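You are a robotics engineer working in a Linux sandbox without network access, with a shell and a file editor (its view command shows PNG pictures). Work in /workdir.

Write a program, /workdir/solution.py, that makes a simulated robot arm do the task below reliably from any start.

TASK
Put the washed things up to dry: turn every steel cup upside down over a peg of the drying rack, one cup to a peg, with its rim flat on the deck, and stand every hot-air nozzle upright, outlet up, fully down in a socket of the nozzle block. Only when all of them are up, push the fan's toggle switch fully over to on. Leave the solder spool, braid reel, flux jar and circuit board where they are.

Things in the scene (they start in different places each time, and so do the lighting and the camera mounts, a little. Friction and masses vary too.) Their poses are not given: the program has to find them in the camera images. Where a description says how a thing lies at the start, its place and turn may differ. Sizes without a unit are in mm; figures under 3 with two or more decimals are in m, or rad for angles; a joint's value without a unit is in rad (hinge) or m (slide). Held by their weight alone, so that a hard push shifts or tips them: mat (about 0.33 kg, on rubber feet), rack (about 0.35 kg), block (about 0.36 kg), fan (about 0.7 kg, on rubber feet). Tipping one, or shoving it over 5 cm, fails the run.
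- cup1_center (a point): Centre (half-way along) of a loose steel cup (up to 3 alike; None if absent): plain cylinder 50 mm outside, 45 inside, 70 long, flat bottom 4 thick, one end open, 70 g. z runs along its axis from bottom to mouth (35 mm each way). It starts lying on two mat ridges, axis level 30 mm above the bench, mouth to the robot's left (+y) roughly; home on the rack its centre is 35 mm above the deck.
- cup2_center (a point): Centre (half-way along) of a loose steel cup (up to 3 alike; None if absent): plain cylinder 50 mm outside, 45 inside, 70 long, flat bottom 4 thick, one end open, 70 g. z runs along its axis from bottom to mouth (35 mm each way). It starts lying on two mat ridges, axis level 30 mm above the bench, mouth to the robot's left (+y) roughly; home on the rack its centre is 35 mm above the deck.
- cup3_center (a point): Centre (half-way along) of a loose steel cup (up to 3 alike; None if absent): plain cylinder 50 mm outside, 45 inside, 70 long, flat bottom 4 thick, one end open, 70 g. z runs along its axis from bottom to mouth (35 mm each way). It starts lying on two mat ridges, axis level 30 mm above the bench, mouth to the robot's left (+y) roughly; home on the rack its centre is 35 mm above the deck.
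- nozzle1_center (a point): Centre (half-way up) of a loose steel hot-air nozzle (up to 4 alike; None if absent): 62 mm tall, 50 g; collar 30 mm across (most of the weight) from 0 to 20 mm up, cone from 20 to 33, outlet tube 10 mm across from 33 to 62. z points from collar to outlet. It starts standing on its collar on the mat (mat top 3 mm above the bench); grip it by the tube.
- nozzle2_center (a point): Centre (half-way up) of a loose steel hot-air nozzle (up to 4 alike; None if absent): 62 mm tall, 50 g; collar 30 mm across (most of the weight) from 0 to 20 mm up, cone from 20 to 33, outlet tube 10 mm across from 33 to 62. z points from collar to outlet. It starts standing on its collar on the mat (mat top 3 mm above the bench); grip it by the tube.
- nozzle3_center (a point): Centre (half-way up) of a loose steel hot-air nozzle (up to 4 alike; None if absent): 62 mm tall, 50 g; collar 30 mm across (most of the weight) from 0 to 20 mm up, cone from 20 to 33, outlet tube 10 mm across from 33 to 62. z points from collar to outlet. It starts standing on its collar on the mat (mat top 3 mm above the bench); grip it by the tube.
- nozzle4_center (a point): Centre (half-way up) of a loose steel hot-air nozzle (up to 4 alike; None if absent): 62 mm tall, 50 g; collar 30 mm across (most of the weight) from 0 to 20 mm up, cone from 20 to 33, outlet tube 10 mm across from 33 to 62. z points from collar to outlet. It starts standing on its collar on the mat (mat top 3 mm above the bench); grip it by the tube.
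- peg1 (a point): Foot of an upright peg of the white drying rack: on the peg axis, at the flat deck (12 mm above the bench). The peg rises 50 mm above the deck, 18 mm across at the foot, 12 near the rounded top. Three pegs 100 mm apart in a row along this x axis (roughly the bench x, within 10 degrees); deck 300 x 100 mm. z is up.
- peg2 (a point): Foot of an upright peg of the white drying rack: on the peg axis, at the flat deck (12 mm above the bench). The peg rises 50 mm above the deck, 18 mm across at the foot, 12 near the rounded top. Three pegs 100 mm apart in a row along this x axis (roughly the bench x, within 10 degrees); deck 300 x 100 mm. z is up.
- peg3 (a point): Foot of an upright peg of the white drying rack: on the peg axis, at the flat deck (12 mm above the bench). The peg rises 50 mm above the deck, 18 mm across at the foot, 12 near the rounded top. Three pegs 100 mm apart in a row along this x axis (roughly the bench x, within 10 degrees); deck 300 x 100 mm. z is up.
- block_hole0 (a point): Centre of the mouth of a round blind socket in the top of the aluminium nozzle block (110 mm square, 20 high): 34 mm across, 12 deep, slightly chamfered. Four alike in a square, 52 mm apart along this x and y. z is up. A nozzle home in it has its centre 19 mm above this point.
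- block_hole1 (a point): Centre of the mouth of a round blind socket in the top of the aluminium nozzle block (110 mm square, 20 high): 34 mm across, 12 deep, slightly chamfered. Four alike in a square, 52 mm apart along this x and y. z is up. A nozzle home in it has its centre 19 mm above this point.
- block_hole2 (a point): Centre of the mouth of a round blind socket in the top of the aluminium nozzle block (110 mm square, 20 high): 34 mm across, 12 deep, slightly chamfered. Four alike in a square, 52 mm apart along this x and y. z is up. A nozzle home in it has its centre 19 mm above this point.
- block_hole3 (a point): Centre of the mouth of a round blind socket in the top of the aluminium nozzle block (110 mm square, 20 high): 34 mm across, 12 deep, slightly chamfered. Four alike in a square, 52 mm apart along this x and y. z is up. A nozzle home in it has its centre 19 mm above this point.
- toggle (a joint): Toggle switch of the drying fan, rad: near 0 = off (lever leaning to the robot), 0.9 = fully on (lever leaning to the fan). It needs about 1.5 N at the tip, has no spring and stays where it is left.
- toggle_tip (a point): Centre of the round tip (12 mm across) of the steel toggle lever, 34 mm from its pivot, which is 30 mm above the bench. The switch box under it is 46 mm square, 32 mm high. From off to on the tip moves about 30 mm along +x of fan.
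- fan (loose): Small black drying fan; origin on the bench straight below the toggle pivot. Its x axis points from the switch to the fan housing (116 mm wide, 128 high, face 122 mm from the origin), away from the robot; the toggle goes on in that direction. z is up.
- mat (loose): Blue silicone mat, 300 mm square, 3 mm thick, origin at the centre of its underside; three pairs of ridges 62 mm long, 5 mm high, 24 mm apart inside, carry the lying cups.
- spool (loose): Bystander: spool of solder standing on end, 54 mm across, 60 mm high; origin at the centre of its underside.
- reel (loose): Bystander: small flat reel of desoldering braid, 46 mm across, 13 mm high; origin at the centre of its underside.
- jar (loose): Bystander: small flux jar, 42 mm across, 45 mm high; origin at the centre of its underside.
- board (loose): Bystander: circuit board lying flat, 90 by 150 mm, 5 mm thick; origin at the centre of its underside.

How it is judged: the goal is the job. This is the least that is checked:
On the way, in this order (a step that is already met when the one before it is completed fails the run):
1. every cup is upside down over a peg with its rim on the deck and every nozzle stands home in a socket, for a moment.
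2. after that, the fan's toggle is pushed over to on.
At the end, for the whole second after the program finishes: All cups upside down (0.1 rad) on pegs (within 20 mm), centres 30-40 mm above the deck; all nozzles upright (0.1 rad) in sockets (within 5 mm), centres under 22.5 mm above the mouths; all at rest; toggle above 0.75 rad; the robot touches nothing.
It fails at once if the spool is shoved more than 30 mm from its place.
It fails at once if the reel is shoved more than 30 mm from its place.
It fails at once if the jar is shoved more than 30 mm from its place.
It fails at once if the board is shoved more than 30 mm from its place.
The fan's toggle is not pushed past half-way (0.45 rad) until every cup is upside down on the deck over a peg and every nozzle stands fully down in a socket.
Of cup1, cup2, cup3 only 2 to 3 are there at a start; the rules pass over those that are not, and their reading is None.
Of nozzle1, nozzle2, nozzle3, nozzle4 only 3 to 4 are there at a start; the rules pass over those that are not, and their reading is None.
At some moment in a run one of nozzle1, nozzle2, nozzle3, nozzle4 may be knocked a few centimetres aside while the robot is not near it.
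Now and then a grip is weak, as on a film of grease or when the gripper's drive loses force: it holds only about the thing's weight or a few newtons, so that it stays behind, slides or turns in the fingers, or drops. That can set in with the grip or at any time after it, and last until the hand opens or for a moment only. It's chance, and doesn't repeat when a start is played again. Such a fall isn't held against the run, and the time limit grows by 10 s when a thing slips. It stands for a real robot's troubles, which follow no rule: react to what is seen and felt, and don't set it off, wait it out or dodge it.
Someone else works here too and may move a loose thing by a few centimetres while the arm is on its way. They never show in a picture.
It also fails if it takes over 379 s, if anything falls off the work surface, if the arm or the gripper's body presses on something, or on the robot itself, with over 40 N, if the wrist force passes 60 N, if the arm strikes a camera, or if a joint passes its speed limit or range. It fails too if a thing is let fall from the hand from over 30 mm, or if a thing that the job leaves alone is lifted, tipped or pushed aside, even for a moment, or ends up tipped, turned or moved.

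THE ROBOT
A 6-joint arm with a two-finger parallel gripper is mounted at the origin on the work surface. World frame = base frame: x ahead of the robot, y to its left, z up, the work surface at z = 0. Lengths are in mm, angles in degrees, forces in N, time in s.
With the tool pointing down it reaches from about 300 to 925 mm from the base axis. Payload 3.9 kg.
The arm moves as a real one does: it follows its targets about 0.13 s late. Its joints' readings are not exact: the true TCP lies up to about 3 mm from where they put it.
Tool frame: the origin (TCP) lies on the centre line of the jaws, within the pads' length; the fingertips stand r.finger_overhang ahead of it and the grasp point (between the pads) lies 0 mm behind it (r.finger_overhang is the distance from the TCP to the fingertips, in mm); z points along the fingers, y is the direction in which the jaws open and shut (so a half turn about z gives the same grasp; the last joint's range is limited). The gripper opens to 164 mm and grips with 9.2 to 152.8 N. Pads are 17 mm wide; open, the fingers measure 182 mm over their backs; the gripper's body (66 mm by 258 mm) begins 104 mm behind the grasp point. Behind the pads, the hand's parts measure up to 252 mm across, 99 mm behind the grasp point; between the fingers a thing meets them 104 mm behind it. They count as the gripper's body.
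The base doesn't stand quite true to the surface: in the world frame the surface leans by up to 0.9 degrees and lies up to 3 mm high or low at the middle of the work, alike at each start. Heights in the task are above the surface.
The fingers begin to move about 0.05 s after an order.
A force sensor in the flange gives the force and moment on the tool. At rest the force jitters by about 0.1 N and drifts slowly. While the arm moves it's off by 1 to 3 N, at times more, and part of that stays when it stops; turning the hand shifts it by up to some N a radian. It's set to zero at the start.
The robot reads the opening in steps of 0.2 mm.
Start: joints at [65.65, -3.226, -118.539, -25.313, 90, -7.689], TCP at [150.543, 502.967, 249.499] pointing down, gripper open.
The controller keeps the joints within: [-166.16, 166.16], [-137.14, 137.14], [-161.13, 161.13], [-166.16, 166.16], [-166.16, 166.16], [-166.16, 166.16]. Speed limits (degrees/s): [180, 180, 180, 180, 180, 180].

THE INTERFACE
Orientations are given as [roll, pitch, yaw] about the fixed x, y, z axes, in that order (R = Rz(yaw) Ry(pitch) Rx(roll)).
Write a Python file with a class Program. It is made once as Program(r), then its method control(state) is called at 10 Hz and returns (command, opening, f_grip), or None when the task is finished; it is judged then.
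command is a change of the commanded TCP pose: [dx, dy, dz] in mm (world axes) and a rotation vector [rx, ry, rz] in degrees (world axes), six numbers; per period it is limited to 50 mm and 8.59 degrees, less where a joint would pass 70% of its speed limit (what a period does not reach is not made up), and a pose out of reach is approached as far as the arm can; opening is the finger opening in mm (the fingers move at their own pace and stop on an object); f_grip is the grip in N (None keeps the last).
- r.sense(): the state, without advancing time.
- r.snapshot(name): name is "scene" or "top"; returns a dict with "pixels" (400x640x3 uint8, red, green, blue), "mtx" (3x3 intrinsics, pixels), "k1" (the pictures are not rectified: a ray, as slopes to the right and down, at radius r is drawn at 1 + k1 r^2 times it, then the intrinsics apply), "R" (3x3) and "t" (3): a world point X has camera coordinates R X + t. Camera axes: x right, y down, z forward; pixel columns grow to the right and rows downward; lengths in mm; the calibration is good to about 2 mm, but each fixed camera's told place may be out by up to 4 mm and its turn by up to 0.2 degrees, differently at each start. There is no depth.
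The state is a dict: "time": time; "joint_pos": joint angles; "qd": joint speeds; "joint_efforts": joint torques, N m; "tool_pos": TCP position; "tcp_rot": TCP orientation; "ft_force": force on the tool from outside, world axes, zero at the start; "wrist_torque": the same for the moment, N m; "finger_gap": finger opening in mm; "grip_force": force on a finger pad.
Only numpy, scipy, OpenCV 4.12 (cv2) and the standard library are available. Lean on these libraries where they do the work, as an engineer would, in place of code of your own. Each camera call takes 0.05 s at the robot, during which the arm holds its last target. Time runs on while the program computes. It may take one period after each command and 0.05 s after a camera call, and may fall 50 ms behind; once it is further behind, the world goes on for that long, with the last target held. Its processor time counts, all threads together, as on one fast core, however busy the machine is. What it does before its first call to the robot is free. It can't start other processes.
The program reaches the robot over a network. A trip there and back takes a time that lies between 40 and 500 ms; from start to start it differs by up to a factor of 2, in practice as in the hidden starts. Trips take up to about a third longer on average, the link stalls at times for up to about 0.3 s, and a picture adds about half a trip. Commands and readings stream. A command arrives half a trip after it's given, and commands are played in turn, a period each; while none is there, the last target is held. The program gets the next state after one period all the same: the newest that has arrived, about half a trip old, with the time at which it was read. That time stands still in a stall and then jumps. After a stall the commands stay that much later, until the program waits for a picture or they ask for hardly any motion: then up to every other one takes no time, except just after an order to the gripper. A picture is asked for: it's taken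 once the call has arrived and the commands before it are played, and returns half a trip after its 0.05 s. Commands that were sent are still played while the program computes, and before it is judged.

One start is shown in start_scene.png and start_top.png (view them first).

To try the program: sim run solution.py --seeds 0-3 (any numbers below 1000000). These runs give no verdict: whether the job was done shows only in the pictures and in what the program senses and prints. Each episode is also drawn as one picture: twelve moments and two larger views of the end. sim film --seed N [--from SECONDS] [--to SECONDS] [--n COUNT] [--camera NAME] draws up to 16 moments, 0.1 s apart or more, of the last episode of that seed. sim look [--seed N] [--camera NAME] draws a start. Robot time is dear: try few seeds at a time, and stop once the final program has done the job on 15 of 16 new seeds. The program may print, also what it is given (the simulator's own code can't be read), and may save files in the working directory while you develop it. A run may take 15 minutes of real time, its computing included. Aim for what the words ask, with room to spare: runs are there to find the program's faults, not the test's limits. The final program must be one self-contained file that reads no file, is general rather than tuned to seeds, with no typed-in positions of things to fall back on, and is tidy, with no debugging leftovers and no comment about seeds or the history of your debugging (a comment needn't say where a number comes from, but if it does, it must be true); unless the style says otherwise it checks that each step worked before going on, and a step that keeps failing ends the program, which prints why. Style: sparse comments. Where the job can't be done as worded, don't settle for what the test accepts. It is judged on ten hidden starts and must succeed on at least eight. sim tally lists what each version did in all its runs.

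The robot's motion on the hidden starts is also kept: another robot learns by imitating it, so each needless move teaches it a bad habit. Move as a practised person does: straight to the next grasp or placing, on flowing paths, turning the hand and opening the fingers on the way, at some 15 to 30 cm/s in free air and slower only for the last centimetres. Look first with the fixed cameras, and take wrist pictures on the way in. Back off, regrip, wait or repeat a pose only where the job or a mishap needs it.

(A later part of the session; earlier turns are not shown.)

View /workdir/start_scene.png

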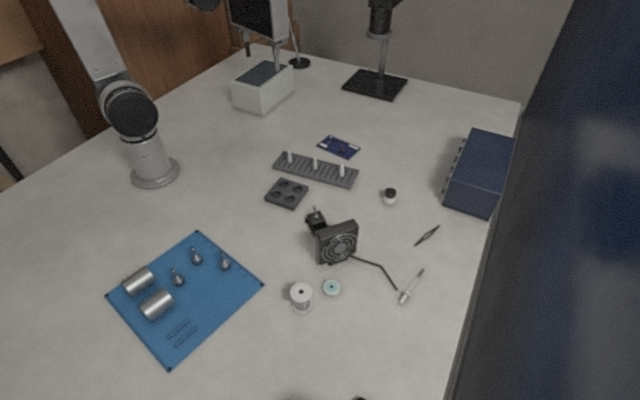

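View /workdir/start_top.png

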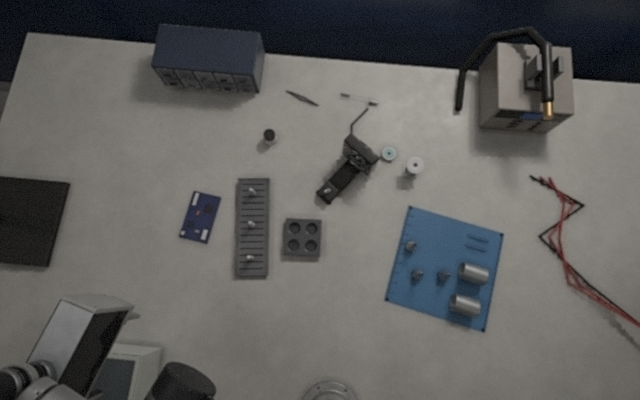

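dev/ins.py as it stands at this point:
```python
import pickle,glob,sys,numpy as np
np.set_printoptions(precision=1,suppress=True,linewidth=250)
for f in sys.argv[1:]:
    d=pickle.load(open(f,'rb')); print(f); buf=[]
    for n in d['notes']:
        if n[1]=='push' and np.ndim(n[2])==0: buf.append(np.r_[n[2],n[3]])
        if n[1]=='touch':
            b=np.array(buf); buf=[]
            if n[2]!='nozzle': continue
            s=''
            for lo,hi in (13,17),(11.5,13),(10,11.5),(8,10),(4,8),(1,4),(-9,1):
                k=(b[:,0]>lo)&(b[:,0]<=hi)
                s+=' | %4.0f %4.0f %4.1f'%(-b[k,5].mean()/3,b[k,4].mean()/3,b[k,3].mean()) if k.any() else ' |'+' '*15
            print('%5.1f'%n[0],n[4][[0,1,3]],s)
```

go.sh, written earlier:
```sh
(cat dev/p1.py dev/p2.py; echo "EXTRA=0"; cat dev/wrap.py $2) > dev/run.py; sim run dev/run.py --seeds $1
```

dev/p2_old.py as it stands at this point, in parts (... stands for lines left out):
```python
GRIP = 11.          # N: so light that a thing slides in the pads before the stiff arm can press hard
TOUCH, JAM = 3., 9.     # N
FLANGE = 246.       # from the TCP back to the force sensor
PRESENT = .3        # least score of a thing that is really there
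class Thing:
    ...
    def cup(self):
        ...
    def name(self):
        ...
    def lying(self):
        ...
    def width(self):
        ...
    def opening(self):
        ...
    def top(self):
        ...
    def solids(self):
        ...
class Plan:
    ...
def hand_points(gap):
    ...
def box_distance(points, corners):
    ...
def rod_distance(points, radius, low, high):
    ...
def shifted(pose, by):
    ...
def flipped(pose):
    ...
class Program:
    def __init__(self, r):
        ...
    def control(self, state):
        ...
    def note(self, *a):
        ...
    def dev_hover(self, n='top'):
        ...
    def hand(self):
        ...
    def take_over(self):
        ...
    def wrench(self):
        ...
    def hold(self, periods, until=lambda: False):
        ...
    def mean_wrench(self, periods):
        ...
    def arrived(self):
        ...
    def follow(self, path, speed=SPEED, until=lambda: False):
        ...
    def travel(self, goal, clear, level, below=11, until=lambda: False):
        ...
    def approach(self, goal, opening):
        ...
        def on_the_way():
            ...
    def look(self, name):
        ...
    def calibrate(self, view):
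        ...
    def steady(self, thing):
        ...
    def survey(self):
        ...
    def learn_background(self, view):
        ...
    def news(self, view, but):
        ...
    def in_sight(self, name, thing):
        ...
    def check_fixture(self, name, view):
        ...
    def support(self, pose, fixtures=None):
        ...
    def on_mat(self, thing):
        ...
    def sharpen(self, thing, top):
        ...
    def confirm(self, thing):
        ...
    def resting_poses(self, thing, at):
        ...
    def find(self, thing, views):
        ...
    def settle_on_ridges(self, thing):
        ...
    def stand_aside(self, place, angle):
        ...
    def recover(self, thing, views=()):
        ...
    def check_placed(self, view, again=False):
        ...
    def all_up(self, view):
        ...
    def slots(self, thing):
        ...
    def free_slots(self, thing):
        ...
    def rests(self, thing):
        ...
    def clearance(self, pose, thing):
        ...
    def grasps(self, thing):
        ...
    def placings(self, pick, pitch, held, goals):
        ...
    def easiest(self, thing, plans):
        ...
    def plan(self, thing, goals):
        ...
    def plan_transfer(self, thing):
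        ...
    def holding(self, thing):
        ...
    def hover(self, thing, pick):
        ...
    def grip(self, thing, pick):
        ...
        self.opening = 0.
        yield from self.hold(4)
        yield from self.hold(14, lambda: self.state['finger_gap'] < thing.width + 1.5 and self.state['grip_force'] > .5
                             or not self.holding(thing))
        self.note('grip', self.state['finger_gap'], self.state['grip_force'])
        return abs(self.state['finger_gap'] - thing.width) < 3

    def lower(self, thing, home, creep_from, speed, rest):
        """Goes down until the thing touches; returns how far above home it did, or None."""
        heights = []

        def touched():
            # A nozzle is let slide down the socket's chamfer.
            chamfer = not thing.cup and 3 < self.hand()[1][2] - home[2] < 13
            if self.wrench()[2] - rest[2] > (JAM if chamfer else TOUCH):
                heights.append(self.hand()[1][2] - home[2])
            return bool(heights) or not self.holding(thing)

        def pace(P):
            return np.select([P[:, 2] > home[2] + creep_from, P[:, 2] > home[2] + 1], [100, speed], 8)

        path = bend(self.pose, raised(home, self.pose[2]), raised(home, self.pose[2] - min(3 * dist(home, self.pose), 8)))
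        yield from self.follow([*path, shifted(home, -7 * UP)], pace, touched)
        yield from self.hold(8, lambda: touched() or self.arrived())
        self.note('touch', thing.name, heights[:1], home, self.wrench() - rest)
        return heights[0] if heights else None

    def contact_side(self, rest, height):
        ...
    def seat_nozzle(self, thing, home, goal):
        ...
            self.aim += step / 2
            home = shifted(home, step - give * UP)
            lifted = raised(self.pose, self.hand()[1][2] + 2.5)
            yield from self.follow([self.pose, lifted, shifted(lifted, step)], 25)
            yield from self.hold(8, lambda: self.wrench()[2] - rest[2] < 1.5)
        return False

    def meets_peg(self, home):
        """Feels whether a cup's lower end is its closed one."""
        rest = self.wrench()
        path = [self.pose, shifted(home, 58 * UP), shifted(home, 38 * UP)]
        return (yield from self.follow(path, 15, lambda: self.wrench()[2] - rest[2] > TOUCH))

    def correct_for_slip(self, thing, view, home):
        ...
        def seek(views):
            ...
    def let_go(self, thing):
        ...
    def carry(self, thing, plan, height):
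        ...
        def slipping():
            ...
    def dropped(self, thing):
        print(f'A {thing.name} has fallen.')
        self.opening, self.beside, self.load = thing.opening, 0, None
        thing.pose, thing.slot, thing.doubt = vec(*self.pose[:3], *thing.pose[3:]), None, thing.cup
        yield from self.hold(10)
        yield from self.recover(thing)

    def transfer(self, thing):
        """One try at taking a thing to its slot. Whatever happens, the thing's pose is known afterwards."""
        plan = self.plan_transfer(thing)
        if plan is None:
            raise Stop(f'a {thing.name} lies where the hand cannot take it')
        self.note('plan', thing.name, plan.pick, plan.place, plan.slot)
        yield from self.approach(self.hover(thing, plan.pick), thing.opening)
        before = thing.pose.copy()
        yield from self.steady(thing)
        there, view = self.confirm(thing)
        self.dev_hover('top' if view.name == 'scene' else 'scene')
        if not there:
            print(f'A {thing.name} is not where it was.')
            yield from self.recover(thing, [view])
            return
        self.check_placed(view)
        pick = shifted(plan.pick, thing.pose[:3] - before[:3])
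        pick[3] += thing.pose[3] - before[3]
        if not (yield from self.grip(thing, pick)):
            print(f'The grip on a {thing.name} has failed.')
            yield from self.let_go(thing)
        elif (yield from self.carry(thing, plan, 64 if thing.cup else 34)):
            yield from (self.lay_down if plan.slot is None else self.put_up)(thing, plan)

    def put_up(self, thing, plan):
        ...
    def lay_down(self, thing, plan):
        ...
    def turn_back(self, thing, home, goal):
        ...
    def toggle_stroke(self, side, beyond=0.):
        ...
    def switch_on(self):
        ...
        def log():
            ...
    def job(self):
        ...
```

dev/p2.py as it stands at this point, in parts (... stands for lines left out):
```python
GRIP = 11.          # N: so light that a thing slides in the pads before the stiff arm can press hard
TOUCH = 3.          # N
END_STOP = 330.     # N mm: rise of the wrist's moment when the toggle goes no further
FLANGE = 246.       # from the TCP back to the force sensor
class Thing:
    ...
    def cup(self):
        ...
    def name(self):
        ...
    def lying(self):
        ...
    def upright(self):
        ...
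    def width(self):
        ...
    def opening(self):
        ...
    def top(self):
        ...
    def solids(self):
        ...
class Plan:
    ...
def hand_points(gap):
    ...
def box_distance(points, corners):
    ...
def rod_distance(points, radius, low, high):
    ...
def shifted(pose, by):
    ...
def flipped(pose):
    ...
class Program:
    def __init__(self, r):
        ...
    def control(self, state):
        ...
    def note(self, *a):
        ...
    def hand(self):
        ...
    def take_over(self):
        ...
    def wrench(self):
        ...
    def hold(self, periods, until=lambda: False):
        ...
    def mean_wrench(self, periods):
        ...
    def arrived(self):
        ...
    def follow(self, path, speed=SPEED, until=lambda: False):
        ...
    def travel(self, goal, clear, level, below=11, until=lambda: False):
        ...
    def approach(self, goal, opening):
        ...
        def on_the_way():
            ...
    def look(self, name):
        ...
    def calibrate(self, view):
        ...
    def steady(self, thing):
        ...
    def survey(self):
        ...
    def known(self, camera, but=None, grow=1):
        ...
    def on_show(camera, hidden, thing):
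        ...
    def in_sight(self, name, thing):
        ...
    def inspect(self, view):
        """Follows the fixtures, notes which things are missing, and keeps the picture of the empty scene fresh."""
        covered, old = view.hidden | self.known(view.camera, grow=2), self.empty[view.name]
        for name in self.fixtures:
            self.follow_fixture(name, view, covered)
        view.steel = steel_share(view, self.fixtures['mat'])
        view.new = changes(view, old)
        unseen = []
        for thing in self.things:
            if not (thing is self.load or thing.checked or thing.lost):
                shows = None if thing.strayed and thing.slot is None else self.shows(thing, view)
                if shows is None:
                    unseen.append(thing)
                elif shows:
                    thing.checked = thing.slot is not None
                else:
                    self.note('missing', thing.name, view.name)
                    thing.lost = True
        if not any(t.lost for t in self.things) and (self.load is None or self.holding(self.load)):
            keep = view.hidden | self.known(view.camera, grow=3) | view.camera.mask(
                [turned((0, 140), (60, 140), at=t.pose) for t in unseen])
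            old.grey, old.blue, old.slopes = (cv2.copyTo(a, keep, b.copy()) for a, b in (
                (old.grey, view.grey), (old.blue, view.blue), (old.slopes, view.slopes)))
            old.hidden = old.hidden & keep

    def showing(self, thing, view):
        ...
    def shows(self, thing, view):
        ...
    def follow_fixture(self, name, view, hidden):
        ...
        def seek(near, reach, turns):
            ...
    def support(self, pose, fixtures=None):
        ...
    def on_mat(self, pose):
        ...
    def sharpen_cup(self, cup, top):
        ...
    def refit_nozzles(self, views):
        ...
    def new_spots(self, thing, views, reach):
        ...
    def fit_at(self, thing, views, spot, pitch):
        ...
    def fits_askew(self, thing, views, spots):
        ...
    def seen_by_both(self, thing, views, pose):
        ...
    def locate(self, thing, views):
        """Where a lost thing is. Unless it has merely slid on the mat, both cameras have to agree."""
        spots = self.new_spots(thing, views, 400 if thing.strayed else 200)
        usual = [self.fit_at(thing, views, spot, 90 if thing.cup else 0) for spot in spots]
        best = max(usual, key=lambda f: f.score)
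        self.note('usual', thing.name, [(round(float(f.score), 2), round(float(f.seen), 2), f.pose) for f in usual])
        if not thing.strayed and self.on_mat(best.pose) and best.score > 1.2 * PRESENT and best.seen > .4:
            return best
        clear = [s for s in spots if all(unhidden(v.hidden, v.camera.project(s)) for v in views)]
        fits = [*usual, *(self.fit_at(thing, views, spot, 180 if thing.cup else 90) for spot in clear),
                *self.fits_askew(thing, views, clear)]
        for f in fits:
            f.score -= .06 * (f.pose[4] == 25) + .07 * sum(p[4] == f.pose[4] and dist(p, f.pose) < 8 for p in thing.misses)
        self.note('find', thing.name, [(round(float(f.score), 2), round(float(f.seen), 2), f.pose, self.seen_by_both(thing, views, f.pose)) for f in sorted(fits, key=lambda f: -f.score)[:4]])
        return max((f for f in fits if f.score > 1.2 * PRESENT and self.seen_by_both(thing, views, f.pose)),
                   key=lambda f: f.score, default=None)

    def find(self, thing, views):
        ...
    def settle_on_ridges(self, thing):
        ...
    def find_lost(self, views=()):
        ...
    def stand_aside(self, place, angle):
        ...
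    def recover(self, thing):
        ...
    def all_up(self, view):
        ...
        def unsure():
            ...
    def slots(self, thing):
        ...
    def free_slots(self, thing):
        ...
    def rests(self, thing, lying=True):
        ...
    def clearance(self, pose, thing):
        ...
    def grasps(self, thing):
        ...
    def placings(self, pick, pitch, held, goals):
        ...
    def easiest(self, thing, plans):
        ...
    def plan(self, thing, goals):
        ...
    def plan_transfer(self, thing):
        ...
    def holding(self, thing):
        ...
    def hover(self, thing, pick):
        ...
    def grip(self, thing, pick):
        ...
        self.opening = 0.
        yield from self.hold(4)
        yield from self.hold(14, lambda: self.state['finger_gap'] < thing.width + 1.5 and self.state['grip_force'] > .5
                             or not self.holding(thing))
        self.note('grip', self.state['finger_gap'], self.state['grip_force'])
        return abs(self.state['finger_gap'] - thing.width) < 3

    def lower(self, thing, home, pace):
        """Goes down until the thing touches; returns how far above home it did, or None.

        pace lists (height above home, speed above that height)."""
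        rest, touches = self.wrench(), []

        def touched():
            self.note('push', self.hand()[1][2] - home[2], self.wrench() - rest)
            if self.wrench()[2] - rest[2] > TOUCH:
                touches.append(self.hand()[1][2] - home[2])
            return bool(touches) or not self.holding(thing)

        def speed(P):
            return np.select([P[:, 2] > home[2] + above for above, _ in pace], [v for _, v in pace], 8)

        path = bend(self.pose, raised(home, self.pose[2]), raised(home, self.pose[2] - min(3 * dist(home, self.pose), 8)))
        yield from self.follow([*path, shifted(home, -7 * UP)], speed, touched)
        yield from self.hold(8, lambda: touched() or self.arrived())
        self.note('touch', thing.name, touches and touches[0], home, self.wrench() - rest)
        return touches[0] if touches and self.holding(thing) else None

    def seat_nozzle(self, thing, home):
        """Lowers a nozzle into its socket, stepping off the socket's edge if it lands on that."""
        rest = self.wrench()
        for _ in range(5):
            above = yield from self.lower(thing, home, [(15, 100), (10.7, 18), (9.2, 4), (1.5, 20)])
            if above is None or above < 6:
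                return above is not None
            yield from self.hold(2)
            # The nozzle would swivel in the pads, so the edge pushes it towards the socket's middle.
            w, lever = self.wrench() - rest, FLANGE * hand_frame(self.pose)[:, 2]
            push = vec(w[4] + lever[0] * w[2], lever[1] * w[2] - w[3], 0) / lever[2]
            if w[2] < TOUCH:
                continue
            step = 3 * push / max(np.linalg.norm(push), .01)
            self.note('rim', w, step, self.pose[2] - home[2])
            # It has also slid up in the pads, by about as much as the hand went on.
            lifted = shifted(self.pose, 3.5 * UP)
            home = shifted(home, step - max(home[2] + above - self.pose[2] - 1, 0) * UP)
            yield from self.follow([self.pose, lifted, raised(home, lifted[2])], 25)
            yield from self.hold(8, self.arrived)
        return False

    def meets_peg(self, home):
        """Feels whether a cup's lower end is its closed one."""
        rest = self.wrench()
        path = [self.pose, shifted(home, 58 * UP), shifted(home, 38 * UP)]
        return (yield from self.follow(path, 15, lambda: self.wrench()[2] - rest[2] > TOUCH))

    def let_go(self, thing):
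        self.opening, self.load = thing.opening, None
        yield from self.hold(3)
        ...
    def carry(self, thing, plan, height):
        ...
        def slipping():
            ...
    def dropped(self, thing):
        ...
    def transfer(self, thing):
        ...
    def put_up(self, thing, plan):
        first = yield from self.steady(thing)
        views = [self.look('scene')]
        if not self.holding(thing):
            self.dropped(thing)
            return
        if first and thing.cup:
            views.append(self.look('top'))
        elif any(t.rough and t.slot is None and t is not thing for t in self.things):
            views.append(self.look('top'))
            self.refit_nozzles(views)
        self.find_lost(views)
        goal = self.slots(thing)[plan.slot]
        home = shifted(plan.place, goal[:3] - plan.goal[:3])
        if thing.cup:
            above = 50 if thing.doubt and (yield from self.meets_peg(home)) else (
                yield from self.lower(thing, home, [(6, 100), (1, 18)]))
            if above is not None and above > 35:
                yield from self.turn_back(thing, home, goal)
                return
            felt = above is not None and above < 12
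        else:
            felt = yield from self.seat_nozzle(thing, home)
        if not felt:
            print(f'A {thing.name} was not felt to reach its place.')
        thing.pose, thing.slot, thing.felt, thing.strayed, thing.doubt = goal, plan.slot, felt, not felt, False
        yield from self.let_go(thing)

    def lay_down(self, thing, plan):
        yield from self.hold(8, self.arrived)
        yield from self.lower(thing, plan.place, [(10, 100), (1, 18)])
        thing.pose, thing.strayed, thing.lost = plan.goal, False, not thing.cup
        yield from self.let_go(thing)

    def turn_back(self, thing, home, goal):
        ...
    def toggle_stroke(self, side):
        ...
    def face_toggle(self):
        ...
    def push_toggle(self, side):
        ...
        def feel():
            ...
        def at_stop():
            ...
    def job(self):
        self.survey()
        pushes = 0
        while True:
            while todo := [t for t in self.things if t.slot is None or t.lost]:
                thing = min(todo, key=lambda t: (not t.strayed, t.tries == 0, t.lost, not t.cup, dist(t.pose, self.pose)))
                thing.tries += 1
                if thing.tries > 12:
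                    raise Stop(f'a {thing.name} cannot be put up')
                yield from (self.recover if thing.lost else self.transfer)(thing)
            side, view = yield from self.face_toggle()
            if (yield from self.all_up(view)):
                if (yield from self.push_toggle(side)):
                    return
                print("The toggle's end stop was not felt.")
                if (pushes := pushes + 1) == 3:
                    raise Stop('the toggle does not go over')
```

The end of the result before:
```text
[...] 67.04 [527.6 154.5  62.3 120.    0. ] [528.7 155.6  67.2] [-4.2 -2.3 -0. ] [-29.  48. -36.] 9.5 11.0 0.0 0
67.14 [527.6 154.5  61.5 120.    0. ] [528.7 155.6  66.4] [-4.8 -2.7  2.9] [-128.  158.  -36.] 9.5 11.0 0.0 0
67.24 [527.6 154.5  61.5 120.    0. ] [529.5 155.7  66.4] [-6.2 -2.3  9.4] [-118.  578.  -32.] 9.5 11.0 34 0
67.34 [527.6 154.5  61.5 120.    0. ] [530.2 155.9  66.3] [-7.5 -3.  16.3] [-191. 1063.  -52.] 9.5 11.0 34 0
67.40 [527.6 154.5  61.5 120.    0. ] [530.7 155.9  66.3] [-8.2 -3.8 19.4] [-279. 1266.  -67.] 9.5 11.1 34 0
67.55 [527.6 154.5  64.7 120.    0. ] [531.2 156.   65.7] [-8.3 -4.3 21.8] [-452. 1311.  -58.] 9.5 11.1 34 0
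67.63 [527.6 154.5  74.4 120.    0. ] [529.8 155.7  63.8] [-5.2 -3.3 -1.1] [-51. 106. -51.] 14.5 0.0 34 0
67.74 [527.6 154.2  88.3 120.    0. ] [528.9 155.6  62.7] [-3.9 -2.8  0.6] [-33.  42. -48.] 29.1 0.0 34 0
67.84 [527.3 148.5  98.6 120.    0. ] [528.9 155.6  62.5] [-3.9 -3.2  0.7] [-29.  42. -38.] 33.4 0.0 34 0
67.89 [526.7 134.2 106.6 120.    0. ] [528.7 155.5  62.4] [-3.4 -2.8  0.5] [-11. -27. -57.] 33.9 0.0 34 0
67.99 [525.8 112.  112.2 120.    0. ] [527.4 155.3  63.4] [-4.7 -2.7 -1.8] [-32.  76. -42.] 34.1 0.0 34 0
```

```bash
cd /workdir; cat > /tmp/e.py <<'E'
exec(open('dev/ed.py').read())
cut(P2,"    def lower(self","    def meets_peg(",'''    def lower(self, thing, home, pace):
        """Goes down until the thing touches; returns how far above home it did, or None.

        pace lists (height above home, speed above that height)."""
        rest = self.wrench()

        def pressing():
            self.note('push', self.hand()[1][2] - home[2], self.wrench() - rest)
            return self.wrench()[2] - rest[2] > TOUCH

        def speed(P):
            return np.select([P[:, 2] > home[2] + above for above, _ in pace], [v for _, v in pace], 8)

        for depth in 2.5, 7, 7, 7:
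            over = raised(home, self.pose[2])
            path = [*bend(self.pose, over, shifted(over, -min(3 * dist(home, self.pose), 8) * UP)), shifted(home, -depth * UP)]
            yield from self.follow(path, speed, lambda: pressing() or not self.holding(thing))
            yield from self.hold(10, lambda: pressing() or self.arrived())
            above = self.hand()[1][2] - home[2]
            self.note('touch', thing.name, above, home, self.wrench() - rest)
            # An early touch may be only a jolt, or a chamfer that the thing slides down.
            yield from self.hold(3 if above > 4 else 0)
            if not self.holding(thing) or above < -6:
                break
            if pressing():
                return above
        return None

    def seat_nozzle(self, thing, home):
        """Lowers a nozzle into its socket, stepping off the socket's edge if it lands on that."""
        rest = self.wrench()
        for _ in range(5):
            above = yield from self.lower(thing, home, [(15, 100), (10.7, 18), (9.2, 4), (0, 20)])
            if above is None or above < 6:
                return above is not None
            # The nozzle would swivel in the pads, so the edge pushes it towards the socket's middle.
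            w, lever = self.wrench() - rest, FLANGE * hand_frame(self.pose)[:, 2]
            push = vec(w[4] + lever[0] * w[2], lever[1] * w[2] - w[3], 0) / lever[2]
            step = 3 * push / max(np.linalg.norm(push), .01)
            self.note('rim', w, step, self.pose[2] - home[2])
            lifted = raised(self.pose, home[2] + above + 1.5)
            home = shifted(home, step - max(home[2] + above - self.hand()[1][2], 0) * UP)
            yield from self.follow([self.pose, lifted, raised(home, lifted[2])], 25)
            yield from self.hold(8, self.arrived)
        return False

''')
sub(P2,"[(6, 100), (1, 18)]","[(6, 100), (0, 18)]")
sub(P2,"[(10, 100), (1, 18)]","[(10, 100), (0, 18)]")
cut(P2,"        unseen = []\n","            keep = ",'''        unseen = [self.load] if self.load else []
        for thing in self.things:
            if not (thing is self.load or thing.checked or thing.lost):
                shows = None if thing.strayed and thing.slot is None else self.shows(thing, view)
                if shows is None:
                    unseen.append(thing)
                elif shows:
                    thing.checked = thing.slot is not None
                else:
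                    self.note('missing', thing.name, view.name)
                    thing.lost = True
        if not any(t.lost for t in self.things):
''')
cut(P2,"        best = max(usual, key","        clear = [s for",'''        self.note('usual', thing.name, [(round(float(f.score), 2), round(float(f.seen), 2), f.pose) for f in usual])
        slid = [f for f in usual if self.on_mat(f.pose) and f.score > 1.1 * PRESENT and f.seen > .4]
        if slid and not thing.strayed:
            return max(slid, key=lambda f: f.score)
''')
cut(P2,"    def transfer(","        self.note('plan'",'''    def transfer(self, thing, plan):
        """One try at taking a thing to its slot."""
''')
cut(P2,"    def job(","            side, view",'''    def next_task(self):
        """The thing to deal with next and the plan for it, which is None for a lost one."""
        todo = [t for t in self.things if t.slot is None or t.lost]
        for thing in sorted(todo, key=lambda t: (not t.strayed, t.tries == 0, t.lost, not t.cup, dist(t.pose, self.pose))):
            plan = None if thing.lost else self.plan_transfer(thing)
            if plan or thing.lost:
                return thing, plan
        if todo:
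            raise Stop(f'a {todo[0].name} lies where the hand cannot take it')
        return None

    def job(self):
        self.survey()
        pushes = 0
        while True:
            while task := self.next_task():
                thing, plan = task
                thing.tries += 1
                if thing.tries > 12:
                    raise Stop(f'a {thing.name} cannot be put up')
                yield from self.transfer(thing, plan) if plan else self.recover(thing)
''')
E
python3 /tmp/e.py
bash dev/go.sh 24-31 > /tmp/o.txt; grep -v "fixture\|calib\|sharpen\|waiting\|moved .* [01]\|placed\|plan \|usual\|refit" /tmp/o.txt | cut -c1-200; python3 dev/ins.py data/r_*
```

```text
seed 24: ran (67.58 s, 2.31 s of it while the program computed)
  peaks (forces smoothed over 0.04 s; joint_speed as a share of its limit): {'wrist_N': 23.5, 'joint_speed': 0.44}; upsets: ['rack was moved 35 mm at 2.8 s', 'nozzle2 knocked at 28.7 s']
  printed:
    The rack has been moved.
    15.0 touch cup 0.78 [353.27 264.66  47.76  78.73  45.  ] [   -6.43     0.15    24.52 -4588.    2212.85 -1099.27]
    27.1 touch cup -0.67 [553.46 275.44  47.76  78.73  45.  ] [   -1.85     0.61     8.22 -1592.67   675.77  -372.97]
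    30.8 missing nozzle scene
    31.3 find nozzle [(0.55, 0.79, array([ 596.8, -304.3,   34. ,    0. ,    0. ]), False), (0.24, 0.3, array([340.2, -99.3,  31. ,   0. ,   0. ]), False), (0.22, 1.0, array([ 518.4 , -407.2 ,   15.  
    35.7 find nozzle [(0.57, 1.0, array([ 598.1, -304. ,   34. ,    0. ,    0. ]), True), (0.43, 1.0, array([ 586.5 , -295.7 ,   18.  ,  143.75,   90.  ]), True), (0.39, 0.6, array([464.6,  17.9,  51.
    A nozzle is found 65 mm from where it was.
    35.7 found [ 598.1 -304.    34.     0.     0. ] None True False False
    38.4 touch nozzle -0.48 [460.27  68.46  66.   120.     0.  ] [ -0.26   0.37   3.93 118.86  97.8   16.37]
    46.6 touch nozzle 10.75 [512.11  72.53  66.   120.     0.  ] [  -0.14   -1.02    5.17 -299.83  122.7     5.51]
    46.9 rim [   0.04   -3.14   14.36 -855.91  247.32    4.87] [-0.83 -2.88 -0.  ] 6.59
    48.9 touch nozzle 10.25 [511.28  69.65  65.38 120.     0.  ] [   0.97    0.05    4.27   22.74 -215.46   12.23]
    49.2 rim [   3.12   -2.56   17.44 -651.11 -744.13   -2.5 ] [ 2.26 -1.98 -0.  ] 4.45
    52.1 touch nozzle 1.11 [513.54  67.68  64.06 120.     0.  ] [ -3.24   0.58  13.1  133.84 851.76 -15.06]
    60.3 touch nozzle -0.38 [464.35  16.62  66.   120.     0.  ] [ -1.03   0.43   5.4  205.32 175.29  -9.3 ]
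    64.9 toggle True [   4.    0.  737.  834.  703.  146.   80.  -59. -125. -212. -264. -360. -412. -470.   18.]
    /workdir/data/r_87066.pkl slow [(0.0, 0.64), (5.5, 0.18), (11.9, 0.27), (24.8, 0.16), (30.3, 0.4), (34.8, 0.55)]
seed 25: ran (84.09 s, 1.43 s of it while the program computed)
  peaks (forces smoothed over 0.04 s; joint_speed as a share of its limit): {'wrist_N': 26.59, 'joint_speed': 0.49}
  printed:
    13.8 touch cup 0.44 [478.68 258.16  47.76  95.93  45.  ] [   -3.19    -0.14     9.9  -1898.93   546.73  -467.26]
    24.5 touch cup -0.38 [578.18 248.57  47.76  95.43  45.  ] [   -1.76    -0.32     6.27 -1304.03   148.93  -321.12]
    35.4 touch cup -0.23 [379.1  267.74  47.76  95.43  45.  ] [   -2.13    -0.12     9.71 -1805.78   355.47  -428.4 ]
    44.8 touch nozzle -0.17 [476.55  10.02  66.   120.     0.  ] [ -2.03   0.69   7.25  54.7  447.53  18.82]
    51.6 touch nozzle 11.07 [528.26  15.45  66.   120.     0.  ] [ -1.18  -0.     4.18  57.87 328.49  -2.85]
    52.9 touch nozzle -0.4 [528.26  15.45  66.   120.     0.  ] [ -1.56   0.51   5.86 244.3  469.14 -13.2 ]
    61.7 touch nozzle -2.12 [481.98 -41.7   66.   120.     0.  ] [ -0.37  -0.66   0.62  12.39  17.86 -23.42]
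    62.8 touch nozzle -6.54 [481.98 -41.7   66.   120.     0.  ] [  0.39   0.14   1.19  51.82 -64.76 -13.18]
    A nozzle was not felt to reach its place.
    A nozzle has stayed behind.
    73.7 touch nozzle 11.35 [533.7  -36.26  66.   -30.     0.  ] [ -2.12   0.23   7.54  51.96 555.15 -17.12]
    74.0 rim [  -4.61    0.47   15.94  130.56 1201.81  -26.87] [-2.98  0.32 -0.  ] 9.16
    76.6 touch nozzle -0.02 [530.72 -35.94  65.78 -30.     0.  ] [ -1.6    0.83   6.84  68.98 252.37 -11.04]
    81.4 toggle True [ -38.  325.  621.  457.  223.   42.  -78. -126. -199. -283. -343. -417. -494. -321.  654.]
    /workdir/data/r_68094.pkl slow [(0.0, 0.66), (11.2, 0.21)]
seed 26: ran (71.63 s, 1.51 s of it while the program computed)
  peaks (forces smoothed over 0.04 s; joint_speed as a share of its limit): {'wrist_N': 21.02, 'joint_speed': 0.45}; upsets: ['nozzle1 knocked at 55.6 s']
  printed:
    13.8 touch cup -0.98 [385.54 331.12  47.76  70.91  45.  ] [   -3.2      1.58     9.88 -1612.97  1038.89  -532.88]
    25.4 touch cup -0.46 [485.01 339.75  47.76  71.41  45.  ] [   -3.43    -0.11    12.03 -2115.07  1288.8   -504.58]
    35.7 touch nozzle -0.54 [417.71 203.24  66.   120.     0.  ] [  -3.4    -0.24   12.27 -215.94  793.33    1.97]
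    44.6 touch nozzle -0.54 [469.71 203.7   66.   120.     0.  ] [  -1.53    0.38    7.92 -147.7   452.48   27.67]
    53.8 touch nozzle -0.64 [418.17 151.24  66.   105.     0.  ] [ -2.42  -0.18   9.62 116.71 589.84 -19.11]
    63.5 touch nozzle -0.75 [471.18 152.69  66.   120.     0.  ] [  -1.33   -0.25    7.84 -155.93  389.19   -0.98]
    69.0 toggle True [ -13.  -16.  808.  707.  493.  206.  -11.  -18. -128. -200. -262. -331. -394. -518.   60.]
    /workdir/data/r_70221.pkl slow [(0.0, 0.66), (11.2, 0.21), (23.3, 0.14), (28.9, 0.13)]
seed 27: ran (57.36 s, 1.32 s of it while the program computed)
  peaks (forces smoothed over 0.04 s; joint_speed as a share of its limit): {'wrist_N': 24.65, 'joint_speed': 0.46}; upsets: ['rack was moved 32 mm at 2.6 s']
  printed:
    The rack has been moved.
    13.2 touch cup 0.45 [465.41 277.71  47.76 100.67  45.  ] [   -2.09    -0.98    10.14 -1929.98   225.01  -456.02]
    23.4 touch cup 0.62 [565.34 271.36  47.76 100.67  45.  ] [   -1.95     0.71     7.41 -1229.41   219.08  -287.59]
    32.5 touch nozzle -0.62 [417.96 133.98  66.   120.     0.  ] [  -2.24   -0.17    8.56 -122.33  523.82   11.85]
    40.6 touch nozzle -0.43 [469.95 134.88  66.   120.     0.  ] [  -1.94   -0.23   10.65 -135.21  600.25    0.22]
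    48.8 touch nozzle -0.55 [418.87  81.98  66.   120.     0.  ] [  -3.26   -0.74   11.78 -113.04  801.62    6.33]
    54.8 toggle True [ 145.  617.  872.  628.  418.  271.  187.   46.  -25.  -86. -150. -215. -337. -454.  834.]
    /workdir/data/r_84427.pkl slow [(0.0, 0.68), (5.3, 0.21), (10.4, 0.21)]
seed 28: ran (78.45 s, 1.69 s of it while the program computed)
  peaks (forces smoothed over 0.04 s; joint_speed as a share of its limit): {'wrist_N': 22.56, 'joint_speed': 0.43}; upsets: ['nozzle3 knocked at 29.0 s']
  printed:
    13.0 touch cup -0.53 [499.84 313.97  47.76  91.2   45.  ] [  -1.2     0.31    4.23 -839.38  129.38 -218.88]
    23.2 touch cup 0.13 [599.84 313.1   47.76  91.2   45.  ] [  -0.97    0.43    5.33 -839.3   115.35 -190.31]
    32.1 missing nozzle scene
    A nozzle is found 43 mm from where it was.
    32.6 found [475.4 -87.   34.    0.    0. ] None False False False
    34.3 touch cup -0.27 [399.83 314.15  47.76  91.2   45.  ] [   -1.33    -0.01     7.44 -1235.57   144.48  -222.77]
    43.8 touch nozzle -1.96 [479.39 115.02  66.    90.     0.  ] [  0.08   0.05   1.26   9.27 -34.88  12.36]
    44.9 touch nozzle -6.44 [479.39 115.02  66.    90.     0.  ] [  0.7    0.01   1.33 -13.83 -70.13  12.91]
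    A nozzle was not felt to reach its place.
    52.8 touch nozzle -1.88 [531.34 117.29  66.   120.     0.  ] [ -0.06  -0.49   1.8   29.11 -71.93  15.15]
    53.9 touch nozzle -6.54 [531.34 117.29  66.   120.     0.  ] [   0.24    0.13    1.94   42.54 -113.47    7.14]
    A nozzle was not felt to reach its place.
    60.5 touch nozzle 11.47 [481.66  63.07  66.   120.     0.  ] [ -1.3    0.73   3.84  78.17 125.68  17.52]
    60.8 rim [ -2.9    0.74  11.09 138.41 453.81   8.77] [-2.87  0.88 -0.  ] 9.54
    63.4 touch nozzle -0.12 [478.79  63.94  65.76 120.     0.  ] [ -0.67   0.42   6.14 285.59 213.11 -16.95]
    70.9 touch nozzle -0.62 [533.61  65.34  66.   120.     0.  ] [ -0.33  -0.09   3.08 -76.64 216.27   2.75]
    75.8 toggle True [  -4.  852.  789.  629.  350.  175.  -17. -117. -181. -224. -270. -321. -371. -527.  576.]
    /workdir/data/r_39422.pkl slow [(0.0, 0.68), (10.3, 0.15), (31.6, 0.22)]
seed 29: ran (63.48 s, 1.34 s of it while the program computed)
  peaks (forces smoothed over 0.04 s; joint_speed as a share of its limit): {'wrist_N': 23.21, 'joint_speed': 0.46}; upsets: ['nozzle3 knocked at 22.1 s']
  printed:
    14.5 touch cup -0.48 [402.89 174.14  47.76  77.78  45.  ] [   -4.14    -0.59    17.28 -3099.51  1506.44  -627.69]
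    23.6 missing nozzle scene
    A nozzle is found 41 mm from where it was.
    24.2 found [ 471.3 -326.5   34.     0.     0. ] None False False False
    26.2 touch cup -0.31 [502.1  185.4   47.76  77.78  45.  ] [   -1.15     0.08     9.79 -1584.69   816.07  -350.19]
    37.0 touch nozzle 3.34 [442.83  64.04  66.   -30.     0.  ] [ -4.15   0.37  20.54 -11.75 998.03   8.22]
    46.4 touch nozzle -0.53 [494.7   67.67  66.   -30.     0.  ] [ -2.21   0.33  12.75 -10.19 616.22  -2.3 ]
    55.4 touch nozzle -0.49 [446.45  12.17  66.   -30.     0.  ] [ -1.41  -0.24   8.43  35.6  389.74 -16.07]
    60.6 toggle True [  16.  -21.  -73.  304.   98.   23.  -46. -125. -160. -207. -230. -304. -434. -569.  259.]
    /workdir/data/r_33752.pkl slow [(0.0, 0.65), (11.3, 0.18), (23.1, 0.24)]
seed 30: ran (66.24 s, 1.57 s of it while the program computed)
  peaks (forces smoothed over 0.04 s; joint_speed as a share of its limit): {'wrist_N': 23.84, 'joint_speed': 0.44}
  printed:
    14.5 touch cup 8.65 [624.44 331.69  47.76  94.5   45.  ] [   -3.61    -0.45    23.27 -4266.9    731.87  -875.4 ]
    A cup has stayed behind.
    28.7 touch cup 6.47 [524.63 337.26  47.76  95.    45.  ] [   -3.82    -1.24    15.8  -3111.36   482.42  -644.33]
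    38.5 touch nozzle -0.73 [457.64 180.75  66.   120.     0.  ] [  0.33   0.39   3.59  45.26   9.76 -12.87]
    47.4 touch nozzle -0.73 [509.44 176.22  66.   120.     0.  ] [ -0.11  -0.38   4.17 -13.21 -47.42   5.11]
    54.7 touch nozzle 11.06 [453.1  128.95  66.   120.     0.  ] [  -0.09    0.46    3.94 -123.54   28.42  -27.15]
    55.0 rim [   0.16   -0.96   10.06 -310.22  -43.31  -21.9 ] [ 0.41 -2.97 -0.  ] 8.49
    56.8 touch nozzle 11.29 [453.52 125.98  65.51 120.     0.  ] [  0.48  -0.25   3.32  50.52 -28.06   5.3 ]
    58.3 touch nozzle -0.59 [453.52 125.98  65.51 120.     0.  ] [ -2.58   0.72  14.37 199.53 824.92  11.83]
    63.4 toggle True [  31.  894.  986.  763.  599.  191.   39.  -28.  -94. -174. -222. -334. -395. -481.  146.]
    /workdir/data/r_69088.pkl slow [(0.0, 0.6), (12.0, 0.17)]
seed 31: ran (76.78 s, 2.38 s of it while the program computed)
  peaks (forces smoothed over 0.04 s; joint_speed as a share of its limit): {'wrist_N': 18.41, 'joint_speed': 0.48}; upsets: ['rack was moved 18 mm at 3.0 s', 'nozzle4 knocked at 34.4 s']
  printed:
    The rack has been moved.
    13.8 touch cup -1.31 [386.07 242.55  47.76  71.86  45.  ] [   -3.65    -0.42    16.9  -3051.12  1691.14  -599.19]
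    24.5 touch cup -1.44 [486.45 244.49  47.76  72.36  45.  ] [  -1.76    0.08    6.4  -978.89  463.86 -207.42]
    35.5 touch cup -0.68 [586.39 247.98  47.76  72.36  45.  ] [   -1.27     0.1      7.8  -1282.87   599.83  -272.1 ]
    39.0 missing nozzle scene
    39.4 find nozzle [(0.6, 0.82, array([ 699.5, -242.2,   34. ,    0. ,    0. ]), False), (0.33, 1.0, array([630.7 , -45.1 ,  15.  ,  83.75,  90.  ]), False), (0.28, 1.0, array([644. , -61.2,  31. , 
    43.4 find nozzle [(0.6, 1.0, array([ 700.2, -242.8,   34. ,    0. ,    0. ]), True), (0.47, 1.0, array([ 719.  , -239.8 ,   15.  ,   -5.25,   90.  ]), True), (0.19, 1.0, array([ 617.5, -147. ,   3
    A nozzle is found 50 mm from where it was.
    43.4 found [ 700.2 -242.8   34.     0.     0. ] None True False False
    46.0 touch nozzle -0.36 [536.48  -5.52  66.   120.     0.  ] [ -1.67   0.71   7.98   4.13 413.25   9.77]
    54.3 touch nozzle -0.73 [588.47  -4.61  66.   120.     0.  ] [  -0.6    -0.64    5.04 -102.51  163.96   -5.94]
    61.7 touch nozzle -0.32 [537.39 -57.51  66.   120.     0.  ] [ -2.01   0.48   8.81  84.3  431.16  -7.55]
    69.4 touch nozzle -0.33 [589.38 -56.6   66.   120.     0.  ] [  0.12   0.23   3.02  57.2  -60.36   2.41]
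    74.2 toggle True [  48.   55.   41.  613.  586.  274.  140.   46.  -24.  -95. -157. -238. -312. -375.   19.]
    /workdir/data/r_120812.pkl slow [(0.0, 0.64), (5.6, 0.21), (10.8, 0.22), (22.3, 0.14), (38.6, 0.37), (42.7, 0.39)]
seed 24 drawn, picture: /workdir/pics/film_103_24.png
seed 25 drawn, picture: /workdir/pics/film_103_25.png
seed 26 drawn, picture: /workdir/pics/film_103_26.png
seed 27 drawn, picture: /workdir/pics/film_103_27.png
seed 28 drawn, picture: /workdir/pics/film_103_28.png
seed 29 drawn, picture: /workdir/pics/film_103_29.png
seed 30 drawn, picture: /workdir/pics/film_103_30.png
seed 31 drawn, picture: /workdir/pics/film_103_31.png
8 run
data/r_120812.pkl
 46.0 [536.5  -5.5 120. ]  |   -2   -1  0.0 |   -3    0  0.1 |   -4   -1  0.3 |    1   -2  0.5 |   -1   -1  0.5 |   -1   -0 -0.0 |  -86 -106  4.1
 54.3 [588.5  -4.6 120. ]  |    5   -7  0.4 |    7   -6  0.4 |   10  -11  0.8 |    8  -10  1.1 |    8   -8  0.4 |   14  -17  0.6 |  -42  -20  3.6
 61.7 [537.4 -57.5 120. ]  |    1   -4  0.2 |    6   -4  0.4 |    1   -2  0.3 |    2   -5  0.3 |    7    1  0.4 |    6   -6  0.5 |  -66   -5  4.4
 69.4 [589.4 -56.6 120. ]  |    7   -3  0.7 |    6   -5  0.6 |    5   -2  0.6 |    5   -3  0.8 |    4   -6  1.0 |    7   -4  0.8 |  -40   13  4.3
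data/r_33752.pkl
 37.0 [442.8  64.  -30. ]  |   -1    2 -0.0 |    0    3 -0.2 |    0    0  0.0 |    2   -1  0.5 |    7   -3  0.9 | -333   -4 20.5 | -272 -528  9.8
 46.4 [494.7  67.7 -30. ]  |    3   -4  0.2 |    3   -4  0.6 |    2   -4  0.8 |   -1   -6  0.8 |    2   -2  0.7 | -112   -2  7.1 |  -69    2  4.7
 55.4 [446.5  12.2 -30. ]  |    2    0 -0.2 |    3   -3  0.2 |    3   -4  0.4 |   -1   -3  0.3 |    5   -6  0.4 |   -0   -1 -0.2 |  -83    0  5.4
data/r_39422.pkl
 43.8 [479.4 115.   90. ]  |    4   -3 -0.5 |    0   -1 -0.2 |    0    1  0.2 |    1   -2  0.1 |    4    1  0.5 |    8    4  0.3 |   -9  -66  1.9
 44.9 [479.4 115.   90. ]  |                |                |                |                |                |                |   21    0  1.3
 52.8 [531.3 117.3 120. ]  |   11   -4 -0.2 |   15   -2  0.6 |   12   -6  0.5 |   12   -5  0.4 |   16   -4  0.3 |   14   -6  0.2 |    4   -3  1.5
 53.9 [531.3 117.3 120. ]  |                |                |                |                |                |                |   32   13  1.8
 60.5 [481.7  63.1 120. ]  |    2   -3  0.2 |    3   -1  0.8 |  -42   26  3.8 |                |                |                |               
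 63.4 [478.8  63.9 120. ]  |    4    0  0.0 |    5    7  0.7 |  -29   35  3.7 |    9   33  1.3 |    8   29  0.7 |    7   34  0.8 |  -32   63  3.5
 70.9 [533.6  65.3 120. ]  |    3   -3 -0.3 |   -1   -2  0.2 |    2    2  0.0 |   -0    3  0.1 |    2    2  0.1 |    5    2 -0.1 |  -48   22  3.0
data/r_68094.pkl
 44.8 [476.5  10.  120. ]  |    2   -2 -0.3 |   -0   -4 -0.2 |    0    1  0.2 |    1   -2  0.2 |    1   -2  0.2 |    4   -2 -0.1 |  -88 -196  5.7
 51.6 [528.3  15.5 120. ]  |    1   -4 -0.1 |    4   -3  0.1 | -109   19  4.2 |                |                |                | -149   18  7.3
 52.9 [528.3  15.5 120. ]  |                |                |                |  -31   12 -0.0 |  -41   12  0.1 |  -37    6 -0.1 | -118   57  3.7
 61.7 [482.  -41.7 120. ]  |    2    8  0.1 |   10    7  0.4 |    1    6  0.0 |   -3    2  0.1 |    0    6  0.3 |   -3    6  0.0 |  -40   16  1.7
 62.8 [482.  -41.7 120. ]  |                |                |                |                |                |                |    7    9  1.0
 73.7 [533.7 -36.3 -30. ]  |   -2   -2 -0.3 |  -18   -5  1.0 | -185   17  7.5 |                |                |                |               
 76.6 [530.7 -35.9 -30. ]  |    6    1 -0.0 |    4   -1  0.1 |  -94    9  3.8 |   10    1  0.0 |   11   -3  0.6 |    8   -0 -0.0 |  -38   10  3.4
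data/r_69088.pkl
 38.5 [457.6 180.7 120. ]  |    3   -0 -0.3 |    6    1 -0.6 |    1    1 -0.3 |   -5    2  0.3 |   -5    0  0.2 |  -51 -405  6.7 |   -3    4  1.2
 47.4 [509.4 176.2 120. ]  |   -4   -2  0.2 |    5    1 -0.4 |    9   -4 -0.3 |    6   -7  0.1 |   15  -11  0.1 |   21  -15  0.2 |   13    1  2.5
 54.7 [453.1 128.9 120. ]  |    4    2  0.0 |    0   -2  0.2 |   -6  -32  3.3 |                |                |                |   16   -4  4.2
 56.8 [453.5 126.  120. ]  |   -3    1 -0.0 |   -2    1  0.1 |   11  -23  5.6 |                |                |                |               
 58.3 [453.5 126.  120. ]  |                |                |                |   74   36  0.6 |   60   32  0.8 |   77   33  0.6 | -102   53  7.5
data/r_70221.pkl
 35.7 [417.7 203.2 120. ]  |    9   -2  0.3 |   13   -1  0.3 |   17    5  0.9 |   18   10  1.0 |   16   11  0.8 |   19   22  0.4 | -161 -184  6.5
 44.6 [469.7 203.7 120. ]  |    2   -1  0.3 |   -3   -4  0.2 |   -0   -0  0.5 |   -0   -1  0.5 |   -5   -0  0.5 |   -8    2 -0.0 | -105  -30  5.1
 53.8 [418.2 151.2 105. ]  |   -3    0  0.3 |   -6    1  0.2 |   -4   19  0.5 |   -0   22  0.6 |   -0   23  0.9 |    1   26  0.2 |  -87   10  4.7
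 63.5 [471.2 152.7 120. ]  |    3   -3  0.3 |    6   -6  0.5 |    5   -6  0.9 |    7   -7  1.2 |    5   -3  0.4 |    4   -1  0.6 |  -78   -6  4.7
data/r_84427.pkl
 32.5 [418. 134. 120.]  |    1    6 -0.1 |   -2    5 -0.0 |    2    3 -0.1 |   -6    5  0.3 |   -2    2  0.5 |    0    7 -0.0 |  -82 -151  5.2
 40.6 [470.  134.9 120. ]  |    3   -9  0.3 |    2   -6  0.2 |   -4   -6  0.4 |   -1   -8  0.3 |    2    2  0.6 |    0   -2  0.9 |  -92  -22  4.8
 48.8 [418.9  82.  120. ]  |    2   -4  0.4 |    1  -11  0.3 |    0  -10  0.3 |   -2   -6  0.0 |    3   -2  0.3 |   -1   -4  0.4 | -117  -23  5.7
data/r_87066.pkl
 38.4 [460.3  68.5 120. ]  |   -0   -3 -0.3 |    3    1 -0.0 |   -0   -1 -0.2 |    1   -3  0.1 |   -0   -6  0.1 |    2   -6  0.2 |  -85 -165  4.1
 46.6 [512.1  72.5 120. ]  |   -2    1 -0.5 |   -2    5 -0.7 |  -30  -66  3.5 |                |                |                |  -33   40  3.9
 48.9 [511.3  69.7 120. ]  |    1   -3 -0.1 |   -1   -3  0.3 |   11  -46  4.6 |                |                |                |               
 52.1 [513.5  67.7 120. ]  |   -3    2 -0.0 |   -2   -0 -0.2 |   -3   -1  0.1 |   61  -56  4.9 |   -0   -5  0.9 |  -95   11  4.8 |               
 60.3 [464.4  16.6 120. ]  |   -3    2 -0.1 |   -4    1  0.3 |    2   -7  0.7 |    0   -2  0.9 |    0   -1  0.7 |  -94   17  4.4 |  -29   33  2.8
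```

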